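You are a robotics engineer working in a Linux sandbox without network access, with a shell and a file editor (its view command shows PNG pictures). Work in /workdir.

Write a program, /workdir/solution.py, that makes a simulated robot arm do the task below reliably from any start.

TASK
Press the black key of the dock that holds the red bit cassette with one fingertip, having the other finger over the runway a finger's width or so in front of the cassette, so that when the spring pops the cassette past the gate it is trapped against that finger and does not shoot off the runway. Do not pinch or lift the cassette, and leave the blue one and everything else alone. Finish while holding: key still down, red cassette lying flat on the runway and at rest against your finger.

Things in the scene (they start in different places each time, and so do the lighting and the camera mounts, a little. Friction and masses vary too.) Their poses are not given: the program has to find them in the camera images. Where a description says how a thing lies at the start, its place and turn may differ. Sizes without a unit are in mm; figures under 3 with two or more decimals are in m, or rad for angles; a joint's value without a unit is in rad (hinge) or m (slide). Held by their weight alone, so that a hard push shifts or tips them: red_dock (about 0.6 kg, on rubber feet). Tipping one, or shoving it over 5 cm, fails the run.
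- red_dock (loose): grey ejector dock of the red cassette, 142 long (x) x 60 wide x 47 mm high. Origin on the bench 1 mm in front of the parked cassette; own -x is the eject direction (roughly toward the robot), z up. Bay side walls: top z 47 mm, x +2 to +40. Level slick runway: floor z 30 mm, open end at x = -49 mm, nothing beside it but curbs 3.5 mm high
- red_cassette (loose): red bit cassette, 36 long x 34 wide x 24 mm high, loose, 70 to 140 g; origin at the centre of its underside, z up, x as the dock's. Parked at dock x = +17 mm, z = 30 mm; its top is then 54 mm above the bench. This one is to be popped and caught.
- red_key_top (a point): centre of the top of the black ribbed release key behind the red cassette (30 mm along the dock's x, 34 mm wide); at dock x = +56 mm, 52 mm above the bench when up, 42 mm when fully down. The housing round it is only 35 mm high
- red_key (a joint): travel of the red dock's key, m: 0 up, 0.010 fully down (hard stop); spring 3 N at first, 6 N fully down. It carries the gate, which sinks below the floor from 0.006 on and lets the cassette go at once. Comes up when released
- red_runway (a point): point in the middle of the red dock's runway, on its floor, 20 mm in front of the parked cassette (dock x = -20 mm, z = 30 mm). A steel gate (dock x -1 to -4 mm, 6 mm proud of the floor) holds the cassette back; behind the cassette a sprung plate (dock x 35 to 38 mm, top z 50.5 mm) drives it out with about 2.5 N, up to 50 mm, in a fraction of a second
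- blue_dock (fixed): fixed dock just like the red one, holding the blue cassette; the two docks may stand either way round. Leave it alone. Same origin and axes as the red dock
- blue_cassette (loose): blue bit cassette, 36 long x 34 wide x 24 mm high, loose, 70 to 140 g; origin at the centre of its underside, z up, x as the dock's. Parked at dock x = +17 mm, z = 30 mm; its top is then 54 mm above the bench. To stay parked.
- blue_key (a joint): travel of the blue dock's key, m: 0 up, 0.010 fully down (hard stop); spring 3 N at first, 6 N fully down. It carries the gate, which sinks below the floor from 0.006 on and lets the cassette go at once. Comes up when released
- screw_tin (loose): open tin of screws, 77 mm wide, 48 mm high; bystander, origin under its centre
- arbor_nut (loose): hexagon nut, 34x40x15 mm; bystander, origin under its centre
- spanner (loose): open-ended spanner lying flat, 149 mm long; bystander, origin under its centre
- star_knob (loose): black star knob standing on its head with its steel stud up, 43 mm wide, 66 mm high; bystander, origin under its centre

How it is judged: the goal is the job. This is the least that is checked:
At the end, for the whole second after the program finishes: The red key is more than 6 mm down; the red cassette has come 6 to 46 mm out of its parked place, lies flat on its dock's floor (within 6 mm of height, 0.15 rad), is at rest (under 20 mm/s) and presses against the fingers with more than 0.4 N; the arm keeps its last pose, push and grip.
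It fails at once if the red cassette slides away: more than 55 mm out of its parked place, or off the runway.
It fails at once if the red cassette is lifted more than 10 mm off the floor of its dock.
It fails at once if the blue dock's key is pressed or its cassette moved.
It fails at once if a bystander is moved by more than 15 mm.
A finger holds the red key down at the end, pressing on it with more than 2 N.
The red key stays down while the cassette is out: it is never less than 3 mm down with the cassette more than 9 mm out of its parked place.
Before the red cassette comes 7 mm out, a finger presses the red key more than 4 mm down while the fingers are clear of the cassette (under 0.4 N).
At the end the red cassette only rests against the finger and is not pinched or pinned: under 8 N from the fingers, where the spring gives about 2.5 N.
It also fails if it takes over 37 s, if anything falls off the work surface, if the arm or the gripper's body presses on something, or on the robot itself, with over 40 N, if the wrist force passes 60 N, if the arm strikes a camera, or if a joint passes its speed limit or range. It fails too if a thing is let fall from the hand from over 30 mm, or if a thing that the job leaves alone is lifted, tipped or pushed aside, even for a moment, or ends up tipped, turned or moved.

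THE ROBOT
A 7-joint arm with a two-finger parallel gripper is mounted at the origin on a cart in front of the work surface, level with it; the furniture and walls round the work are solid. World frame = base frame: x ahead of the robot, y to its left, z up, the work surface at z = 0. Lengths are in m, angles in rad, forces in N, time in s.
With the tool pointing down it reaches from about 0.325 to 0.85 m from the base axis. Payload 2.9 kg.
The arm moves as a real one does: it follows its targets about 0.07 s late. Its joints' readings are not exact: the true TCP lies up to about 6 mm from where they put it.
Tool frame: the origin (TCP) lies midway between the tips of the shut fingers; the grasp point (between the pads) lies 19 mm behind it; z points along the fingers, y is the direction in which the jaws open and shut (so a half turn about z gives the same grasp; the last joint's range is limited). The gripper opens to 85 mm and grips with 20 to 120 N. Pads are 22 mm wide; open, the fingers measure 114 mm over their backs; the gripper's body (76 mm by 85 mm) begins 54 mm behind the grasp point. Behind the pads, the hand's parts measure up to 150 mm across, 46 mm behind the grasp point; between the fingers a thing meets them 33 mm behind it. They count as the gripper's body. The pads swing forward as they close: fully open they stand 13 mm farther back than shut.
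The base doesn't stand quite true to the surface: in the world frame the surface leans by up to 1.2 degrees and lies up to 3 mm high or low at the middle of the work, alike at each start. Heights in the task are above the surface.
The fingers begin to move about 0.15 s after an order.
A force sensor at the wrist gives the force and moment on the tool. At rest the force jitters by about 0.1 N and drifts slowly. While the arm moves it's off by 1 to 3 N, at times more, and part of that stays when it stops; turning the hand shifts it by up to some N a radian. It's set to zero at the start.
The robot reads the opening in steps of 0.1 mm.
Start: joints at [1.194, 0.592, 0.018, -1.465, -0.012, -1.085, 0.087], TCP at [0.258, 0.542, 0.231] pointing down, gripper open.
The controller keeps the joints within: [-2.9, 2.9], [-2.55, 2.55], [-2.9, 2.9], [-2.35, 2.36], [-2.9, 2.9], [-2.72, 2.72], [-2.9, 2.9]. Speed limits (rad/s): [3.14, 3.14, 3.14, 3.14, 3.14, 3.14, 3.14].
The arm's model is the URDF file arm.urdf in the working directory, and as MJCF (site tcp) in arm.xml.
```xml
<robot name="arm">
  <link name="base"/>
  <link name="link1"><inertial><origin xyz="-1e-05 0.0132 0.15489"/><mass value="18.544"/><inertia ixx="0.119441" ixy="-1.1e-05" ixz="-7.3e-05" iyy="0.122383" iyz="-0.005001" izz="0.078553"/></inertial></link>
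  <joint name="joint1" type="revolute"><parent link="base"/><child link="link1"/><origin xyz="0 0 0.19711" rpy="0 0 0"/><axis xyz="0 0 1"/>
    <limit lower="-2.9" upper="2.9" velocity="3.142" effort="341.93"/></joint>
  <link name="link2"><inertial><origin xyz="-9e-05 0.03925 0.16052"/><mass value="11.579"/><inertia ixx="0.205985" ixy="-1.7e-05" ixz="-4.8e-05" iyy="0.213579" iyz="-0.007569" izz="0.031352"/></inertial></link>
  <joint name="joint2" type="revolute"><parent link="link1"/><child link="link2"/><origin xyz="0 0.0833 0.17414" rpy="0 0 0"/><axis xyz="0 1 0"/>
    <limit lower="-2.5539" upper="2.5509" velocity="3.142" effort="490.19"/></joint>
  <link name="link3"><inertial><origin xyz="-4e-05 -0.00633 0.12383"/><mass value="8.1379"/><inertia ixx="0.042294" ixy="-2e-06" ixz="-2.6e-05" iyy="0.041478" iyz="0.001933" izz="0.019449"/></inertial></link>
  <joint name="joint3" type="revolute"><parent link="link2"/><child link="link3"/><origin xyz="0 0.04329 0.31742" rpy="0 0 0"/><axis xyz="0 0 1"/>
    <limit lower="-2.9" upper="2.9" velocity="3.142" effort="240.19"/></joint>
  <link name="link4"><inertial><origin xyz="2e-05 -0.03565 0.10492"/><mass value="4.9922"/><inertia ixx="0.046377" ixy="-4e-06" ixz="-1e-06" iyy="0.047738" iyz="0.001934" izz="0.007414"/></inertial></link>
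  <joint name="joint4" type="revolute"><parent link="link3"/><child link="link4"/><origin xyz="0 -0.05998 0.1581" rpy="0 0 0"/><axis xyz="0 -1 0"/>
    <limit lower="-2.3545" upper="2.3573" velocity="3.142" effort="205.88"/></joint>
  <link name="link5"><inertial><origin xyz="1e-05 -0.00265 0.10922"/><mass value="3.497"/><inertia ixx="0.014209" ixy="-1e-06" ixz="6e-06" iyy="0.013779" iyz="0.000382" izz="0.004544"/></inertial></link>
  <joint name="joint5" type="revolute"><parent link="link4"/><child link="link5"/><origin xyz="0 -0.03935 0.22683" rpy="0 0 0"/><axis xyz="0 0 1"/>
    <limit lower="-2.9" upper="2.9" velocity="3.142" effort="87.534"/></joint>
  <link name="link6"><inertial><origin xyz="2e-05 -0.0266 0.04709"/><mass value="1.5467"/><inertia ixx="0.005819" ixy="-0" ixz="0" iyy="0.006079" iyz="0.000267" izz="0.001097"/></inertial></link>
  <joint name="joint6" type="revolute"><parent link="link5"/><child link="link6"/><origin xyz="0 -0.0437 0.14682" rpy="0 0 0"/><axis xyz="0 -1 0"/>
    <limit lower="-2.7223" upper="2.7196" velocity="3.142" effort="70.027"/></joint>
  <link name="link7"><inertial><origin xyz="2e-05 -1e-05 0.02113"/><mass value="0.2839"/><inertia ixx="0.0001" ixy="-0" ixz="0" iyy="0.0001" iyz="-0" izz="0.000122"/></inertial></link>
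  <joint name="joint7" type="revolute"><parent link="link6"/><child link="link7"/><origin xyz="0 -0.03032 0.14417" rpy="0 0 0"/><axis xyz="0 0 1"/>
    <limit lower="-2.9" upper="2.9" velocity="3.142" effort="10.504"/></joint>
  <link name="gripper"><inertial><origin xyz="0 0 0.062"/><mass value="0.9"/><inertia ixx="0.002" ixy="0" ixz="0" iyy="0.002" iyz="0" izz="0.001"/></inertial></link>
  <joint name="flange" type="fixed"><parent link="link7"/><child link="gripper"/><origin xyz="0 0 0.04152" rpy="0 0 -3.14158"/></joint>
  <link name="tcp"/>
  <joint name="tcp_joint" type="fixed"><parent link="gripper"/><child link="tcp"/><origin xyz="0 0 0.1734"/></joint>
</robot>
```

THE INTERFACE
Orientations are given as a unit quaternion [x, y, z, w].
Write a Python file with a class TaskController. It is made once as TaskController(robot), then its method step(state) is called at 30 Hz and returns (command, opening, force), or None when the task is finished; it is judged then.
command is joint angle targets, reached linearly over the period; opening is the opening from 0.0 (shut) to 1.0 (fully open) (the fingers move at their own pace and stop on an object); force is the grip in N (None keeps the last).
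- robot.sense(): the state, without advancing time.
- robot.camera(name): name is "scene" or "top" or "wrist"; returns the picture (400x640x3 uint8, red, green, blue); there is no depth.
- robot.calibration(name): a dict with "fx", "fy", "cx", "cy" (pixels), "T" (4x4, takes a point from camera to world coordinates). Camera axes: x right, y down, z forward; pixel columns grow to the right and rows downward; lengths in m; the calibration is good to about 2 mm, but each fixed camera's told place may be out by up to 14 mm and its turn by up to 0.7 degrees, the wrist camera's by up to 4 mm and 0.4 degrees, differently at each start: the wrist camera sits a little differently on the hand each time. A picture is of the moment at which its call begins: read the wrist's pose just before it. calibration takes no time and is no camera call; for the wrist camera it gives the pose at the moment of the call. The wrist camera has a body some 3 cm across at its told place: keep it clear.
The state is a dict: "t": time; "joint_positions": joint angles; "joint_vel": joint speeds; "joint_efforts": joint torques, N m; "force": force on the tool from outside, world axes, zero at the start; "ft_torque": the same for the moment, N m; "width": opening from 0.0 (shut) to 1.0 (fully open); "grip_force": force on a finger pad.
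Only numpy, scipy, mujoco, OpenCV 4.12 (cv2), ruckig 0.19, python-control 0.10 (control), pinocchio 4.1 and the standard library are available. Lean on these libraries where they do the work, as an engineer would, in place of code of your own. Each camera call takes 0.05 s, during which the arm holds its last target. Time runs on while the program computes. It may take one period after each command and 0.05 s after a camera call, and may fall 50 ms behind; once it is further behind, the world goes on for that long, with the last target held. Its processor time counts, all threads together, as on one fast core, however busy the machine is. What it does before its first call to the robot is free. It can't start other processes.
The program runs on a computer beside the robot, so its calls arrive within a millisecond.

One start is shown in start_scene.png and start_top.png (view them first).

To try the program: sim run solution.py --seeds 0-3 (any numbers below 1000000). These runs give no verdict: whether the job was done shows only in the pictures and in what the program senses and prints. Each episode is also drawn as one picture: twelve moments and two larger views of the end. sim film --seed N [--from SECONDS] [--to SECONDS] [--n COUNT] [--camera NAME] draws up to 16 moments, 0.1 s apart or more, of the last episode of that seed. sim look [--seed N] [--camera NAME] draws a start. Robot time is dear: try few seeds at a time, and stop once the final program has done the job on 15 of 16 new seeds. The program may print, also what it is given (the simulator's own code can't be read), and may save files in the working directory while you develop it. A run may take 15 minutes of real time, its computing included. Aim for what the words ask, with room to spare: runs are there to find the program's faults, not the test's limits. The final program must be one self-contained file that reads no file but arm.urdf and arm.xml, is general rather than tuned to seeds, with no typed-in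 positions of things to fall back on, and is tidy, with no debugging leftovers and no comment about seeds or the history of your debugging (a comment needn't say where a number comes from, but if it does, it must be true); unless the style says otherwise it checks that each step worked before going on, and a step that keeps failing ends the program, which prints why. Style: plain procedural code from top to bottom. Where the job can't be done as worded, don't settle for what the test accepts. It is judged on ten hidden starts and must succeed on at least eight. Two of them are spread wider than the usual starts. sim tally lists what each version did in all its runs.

View /workdir/start_scene.png

View /workdir/start_top.png

```bash
cd /workdir; ls -la; cat arm.xml; sim --help; nproc
```

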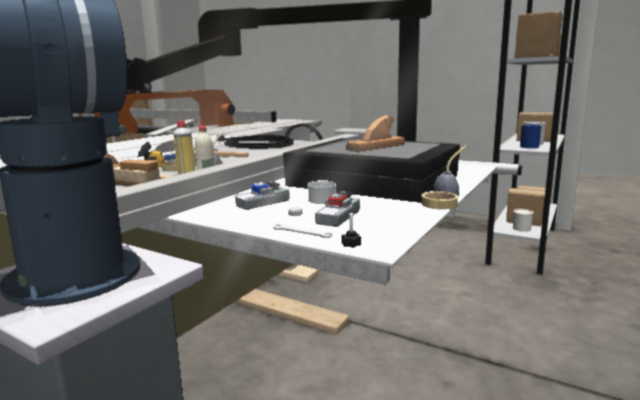

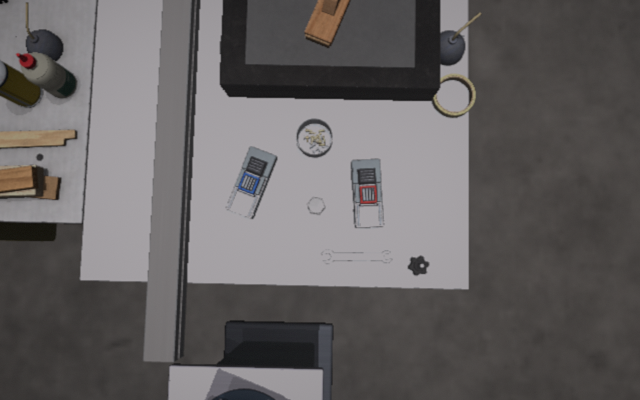

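```text
total 560
drwxr-xr-x  3 agent agent   4096 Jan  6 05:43 .
drwxr-xr-x 23 root  root    4096 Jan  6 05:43 ..
-rw-r--r--  1 agent agent   3506 Jan  1  1970 arm.urdf
-rw-r--r--  1 agent agent   2439 Jan  1  1970 arm.xml
drwxr-xr-x  2 agent agent   4096 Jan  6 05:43 pics
-rw-r--r--  1 agent agent 292696 Jan  1  1970 start_scene.png
-rw-r--r--  1 agent agent 255850 Jan  1  1970 start_top.png
<mujoco model="arm">
  <compiler angle="radian" eulerseq="XYZ"/>
  <worldbody>
    <body name="link1" pos="0 0 0.19711" euler="0 0 0">
      <joint name="joint1" axis="0 0 1" range="-2.9 2.9" armature="8.77"/>
      <inertial pos="-1e-05 0.0132 0.15489" mass="18.544" fullinertia="0.119441 0.122383 0.078553 -1.1e-05 -7.3e-05 -0.005001"/>
      <body name="link2" pos="0 0.0833 0.17414" euler="0 0 0">
        <joint name="joint2" axis="0 1 0" range="-2.5539 2.5509" armature="25.7"/>
        <inertial pos="-9e-05 0.03925 0.16052" mass="11.579" fullinertia="0.205985 0.213579 0.031352 -1.7e-05 -4.8e-05 -0.007569"/>
        <body name="link3" pos="0 0.04329 0.31742" euler="0 0 0">
          <joint name="joint3" axis="0 0 1" range="-2.9 2.9" armature="4.81"/>
          <inertial pos="-4e-05 -0.00633 0.12383" mass="8.1379" fullinertia="0.042294 0.041478 0.019449 -2e-06 -2.6e-05 0.001933"/>
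          <body name="link4" pos="0 -0.05998 0.1581" euler="0 0 0">
            <joint name="joint4" axis="0 -1 0" range="-2.3545 2.3573" armature="4.63"/>
            <inertial pos="2e-05 -0.03565 0.10492" mass="4.9922" fullinertia="0.046377 0.047738 0.007414 -4e-06 -1e-06 0.001934"/>
            <body name="link5" pos="0 -0.03935 0.22683" euler="0 0 0">
              <joint name="joint5" axis="0 0 1" range="-2.9 2.9" armature="0.949"/>
              <inertial pos="1e-05 -0.00265 0.10922" mass="3.497" fullinertia="0.014209 0.013779 0.004544 -1e-06 6e-06 0.000382"/>
              <body name="link6" pos="0 -0.0437 0.14682" euler="0 0 0">
                <joint name="joint6" axis="0 -1 0" range="-2.7223 2.7196" armature="0.903"/>
                <inertial pos="2e-05 -0.0266 0.04709" mass="1.5467" fullinertia="0.005819 0.006079 0.001097 -0 0 0.000267"/>
                <body name="link7" pos="0 -0.03032 0.14417" euler="0 0 0">
                  <joint name="joint7" axis="0 0 1" range="-2.9 2.9" armature="0.0408"/>
                  <inertial pos="2e-05 -1e-05 0.02113" mass="0.2839" fullinertia="0.0001 0.0001 0.000122 -0 0 -0"/>
                  <body name="gripper" pos="0 0 0.04152" euler="0 0 -3.14158">
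                    <inertial pos="0 0 0.062" mass="0.9" diaginertia="0.002 0.002 0.001"/>
                    <site name="tcp" pos="0 0 0.1734"/>
                  </body>
                </body>
              </body>
            </body>
          </body>
        </body>
      </body>
    </body>
  </worldbody>
</mujoco>usage: sim [-h] {run,look,film,tally} ...

positional arguments:
  {run,look,film,tally}

options:
  -h, --help            show this help message and exit
4
```

```bash
cd /workdir; sim run --help; sim look --help; sim film --help; sim tally; for s in 0 1 2 3 4 5; do sim look --seed $s --camera top; done; sim look --seed 0 --camera wrist; ls pics
```

```text
usage: sim run [-h] [--seeds SEEDS] [--film] program

positional arguments:
  program

options:
  -h, --help     show this help message and exit
  --seeds SEEDS
  --film
usage: sim look [-h] [--seed SEED] [--camera CAMERA]

options:
  -h, --help       show this help message and exit
  --seed SEED
  --camera CAMERA
usage: sim film [-h] [--seed SEED] [--from START] [--to STOP] [--n N]
                [--camera CAMERA]

options:
  -h, --help       show this help message and exit
  --seed SEED
  --from START
  --to STOP
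  --n N
  --camera CAMERA
no runs yet
picture: /workdir/pics/look_1.png
picture: /workdir/pics/look_2.png
picture: /workdir/pics/look_3.png
picture: /workdir/pics/look_4.png
picture: /workdir/pics/look_5.png
picture: /workdir/pics/look_6.png
picture: /workdir/pics/look_7.png
look_1.png
look_2.png
look_3.png
look_4.png
look_5.png
look_6.png
look_7.png
```

```bash
cd /workdir; for s in 6 7 8 9 10 11; do sim look --seed $s --camera top; done; python3 -c "
import cv2,numpy as np
ims=[cv2.imread(f'pics/look_{i}.png') for i in [1,2,3,4,5,6,8,9,10,11,12,13]]
print(ims[0].shape)
cv2.imwrite('m.png',np.vstack([np.hstack(ims[i:i+3]) for i in (0,3,6,9)]))"
```

View /workdir/m.png

View /workdir/pics/look_7.png

```text
picture: /workdir/pics/look_8.png
picture: /workdir/pics/look_9.png
picture: /workdir/pics/look_10.png
picture: /workdir/pics/look_11.png
picture: /workdir/pics/look_12.png
picture: /workdir/pics/look_13.png
(400, 640, 3)
```

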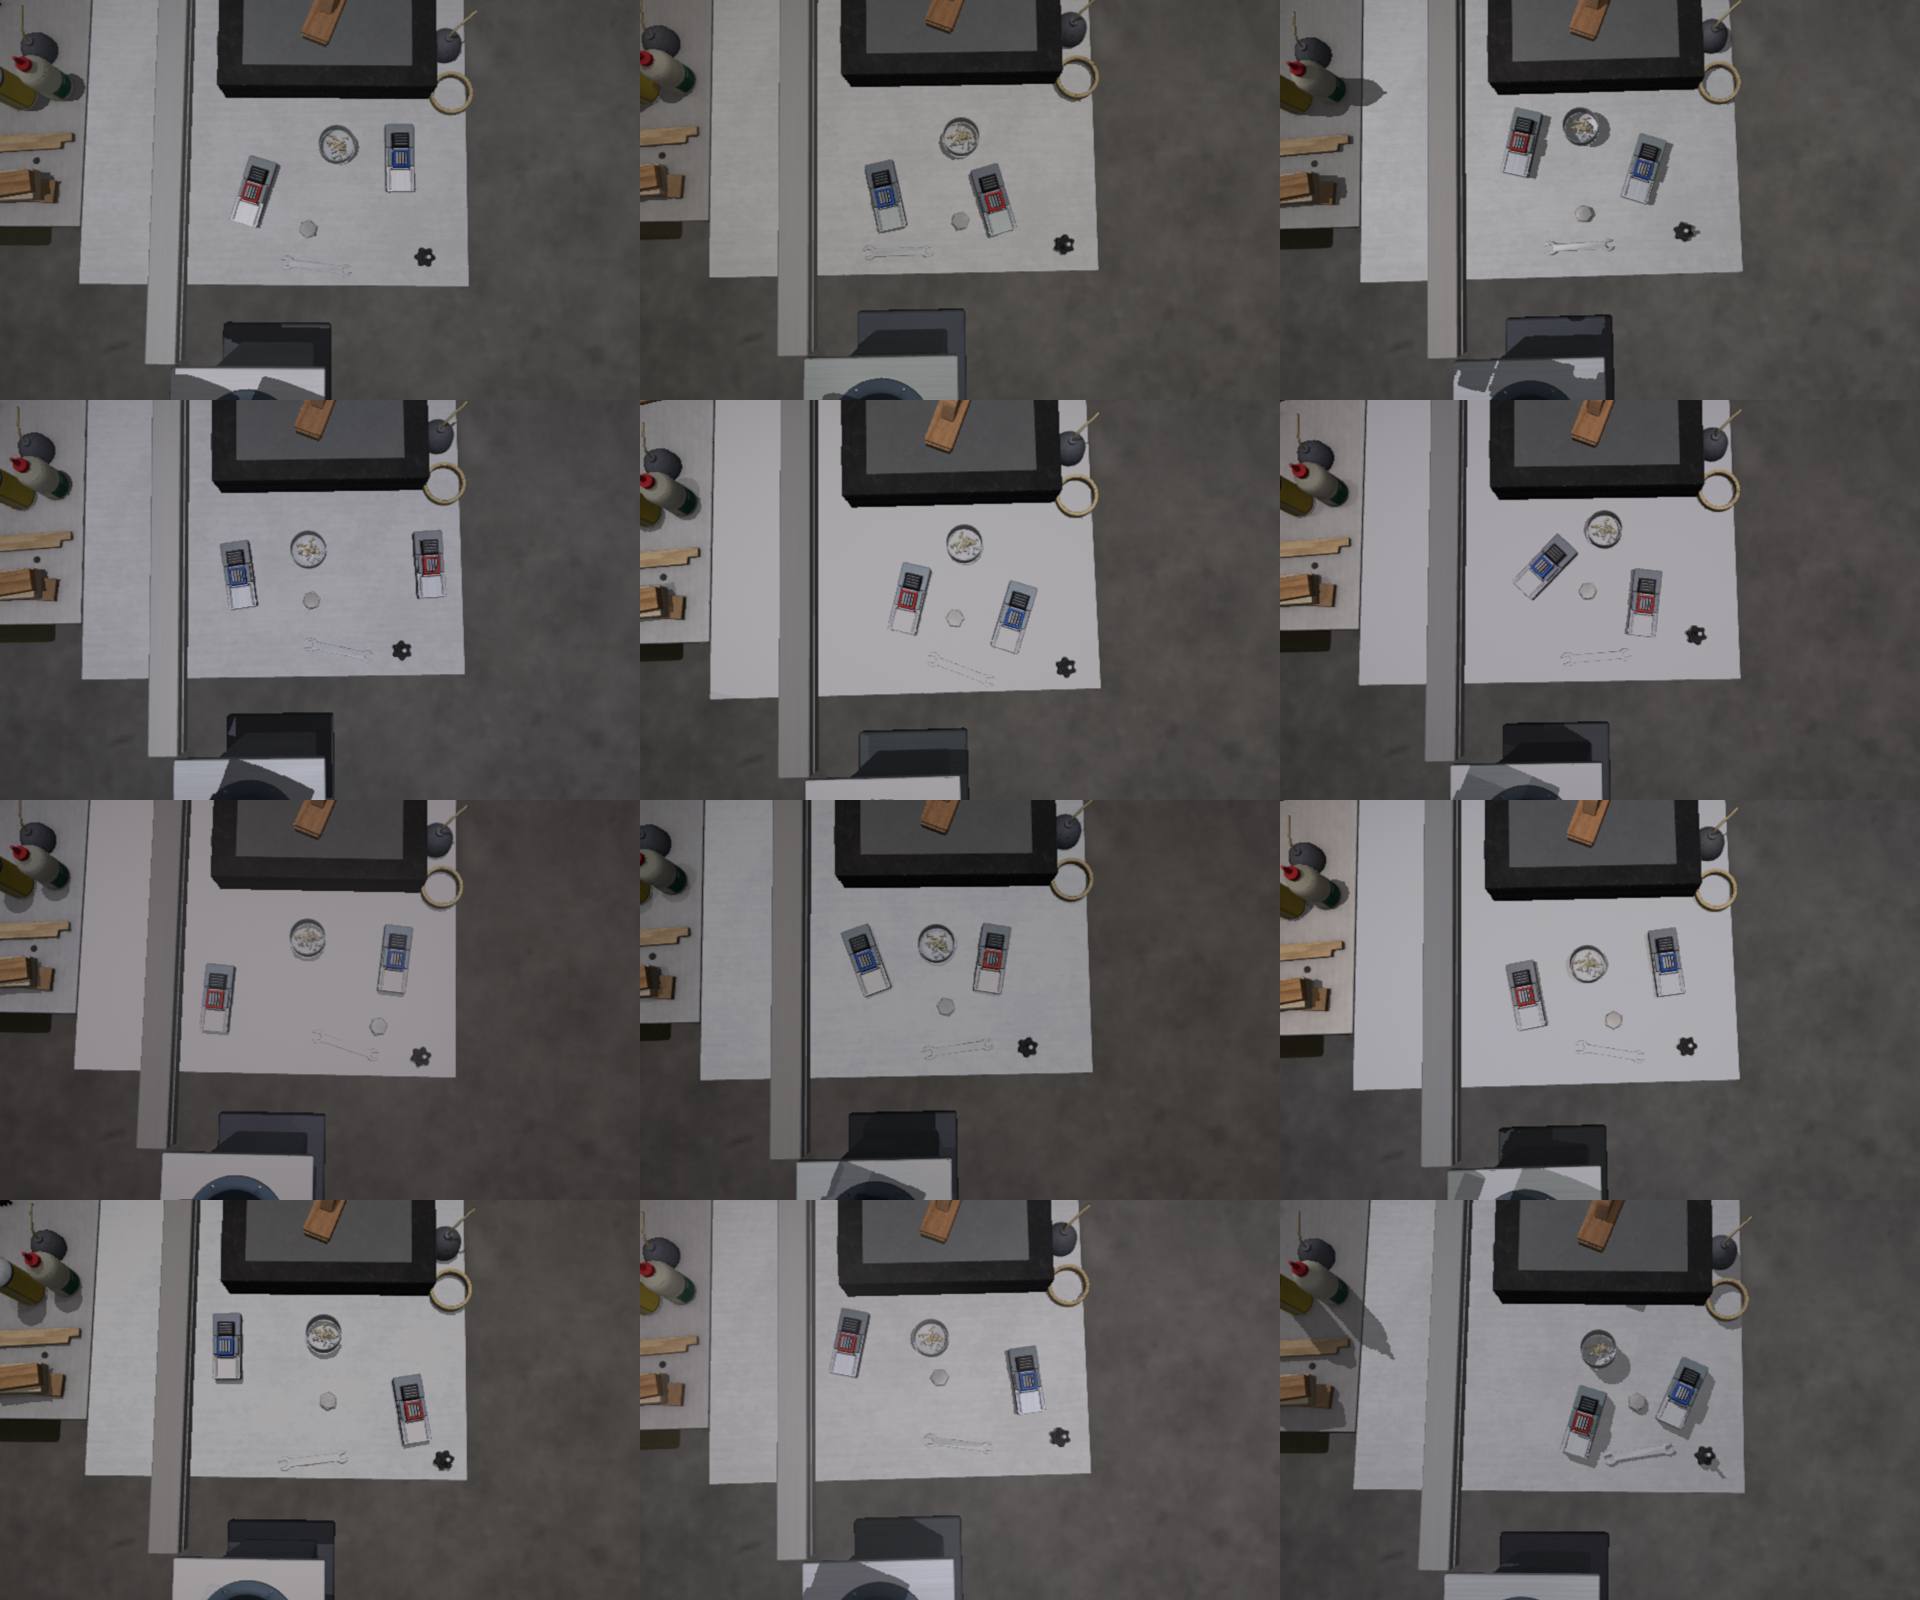

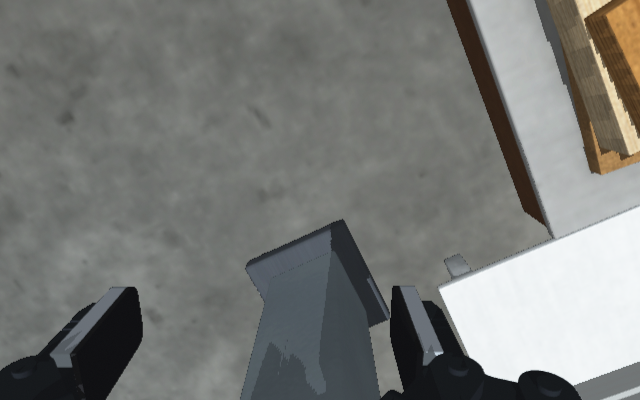

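```bash
cd /workdir; mkdir -p dev; cat > dev/p0.py <<'E'
import numpy as np, mujoco, pickle
np.set_printoptions(precision=4,suppress=True)
class TaskController:
    def __init__(s,robot): s.r=robot
    def step(s,st):
        m=mujoco.MjModel.from_xml_path('arm.xml'); d=mujoco.MjData(m)
        d.qpos[:]=st['joint_positions']; mujoco.mj_kinematics(m,d)
        T=np.eye(4);T[:3,:3]=d.site_xmat[0].reshape(3,3);T[:3,3]=d.site_xpos[0]
        print(st,T)
        o={}
        for n in ('scene','top','wrist'):
            c=s.r.calibration(n); print(n,c); o[n]=(c,s.r.camera(n))
        print(np.linalg.inv(T)@c['T'])
        pickle.dump(o,open('dev/p0.pkl','wb'))
        return None
E
sim run dev/p0.py --seeds 0; ls . dev pics
```

```text
seed 0: ran (1.45 s)
  peaks (forces smoothed over 0.04 s; joint_speed as a share of its limit): {'wrist_N': 0.15, 'joint_speed': 0.0}
  printed:
    {'t': 0.0, 'joint_positions': array([ 1.1935,  0.592 ,  0.0198, -1.4714, -0.0105, -1.085 ,  0.0872]), 'joint_vel': array([-0.0056, -0.0015, -0.0044,  0.0002, -0.0004,  0.0007,  0.    ]), 'joint_efforts': array([   0.3431, -125.5204,   -6.5576,   22.9067,   -1.7572,    0.0449,
              0.0321]), 'force': array([0., 0., 0.]), 'ft_torque': array([-0.0025, -0.0016, -0.0038]), 'grip_force': 0.0, 'width': 1.000117096018735} [[ 0.4287  0.9034 -0.004   0.2554]
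     [ 0.9034 -0.4288 -0.0056  0.5392]
     [-0.0068 -0.0012 -1.      0.2289]
     [ 0.      0.      0.      1.    ]]
    scene {'fx': 443.51743136804004, 'fy': 443.51743136804004, 'cx': 309.3025999865171, 'cy': 190.02166171473624, 'T': array([[ 0.5363, -0.195 ,  0.8212, -0.3766],
           [-0.8438, -0.1003,  0.5272, -0.756 ],
           [-0.0204, -0.9757, -0.2184,  0.2979],
           [ 0.    ,  0.    ,  0.    ,  1.    ]])}
    top {'fx': 646.309858293285, 'fy': 646.309858293285, 'cx': 327.0646717635014, 'cy': 191.78471236837646, 'T': array([[-0.0031, -0.9934,  0.1146,  0.3658],
           [-0.9998,  0.001 , -0.0179, -0.1371],
           [ 0.0177, -0.1146, -0.9933,  1.3727],
           [ 0.    ,  0.    ,  0.    ,  1.    ]])}
    wrist {'fx': 428.6366653773068, 'fy': 428.6366653773068, 'cx': 319.37643908174664, 'cy': 199.12958699561102, 'T': array([[ 0.9039, -0.4059, -0.135 ,  0.3075],
           [-0.4278, -0.8587, -0.2821,  0.6012],
           [-0.0014,  0.3127, -0.9498,  0.3705],
           [ 0.    ,  0.    ,  0.    ,  1.    ]])}
    [[ 0.0011 -0.9519 -0.3063  0.0774]
     [ 1.      0.0011  0.0002  0.0203]
     [ 0.0002 -0.3063  0.9519 -0.1422]
     [ 0.      0.      0.      1.    ]]
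1 run
.:
arm.urdf
arm.xml
dev
m.png
pics
start_scene.png
start_top.png

dev:
p0.pkl
p0.py

pics:
look_1.png
look_10.png
look_11.png
look_12.png
look_13.png
look_2.png
look_3.png
look_4.png
look_5.png
look_6.png
look_7.png
look_8.png
look_9.png
```

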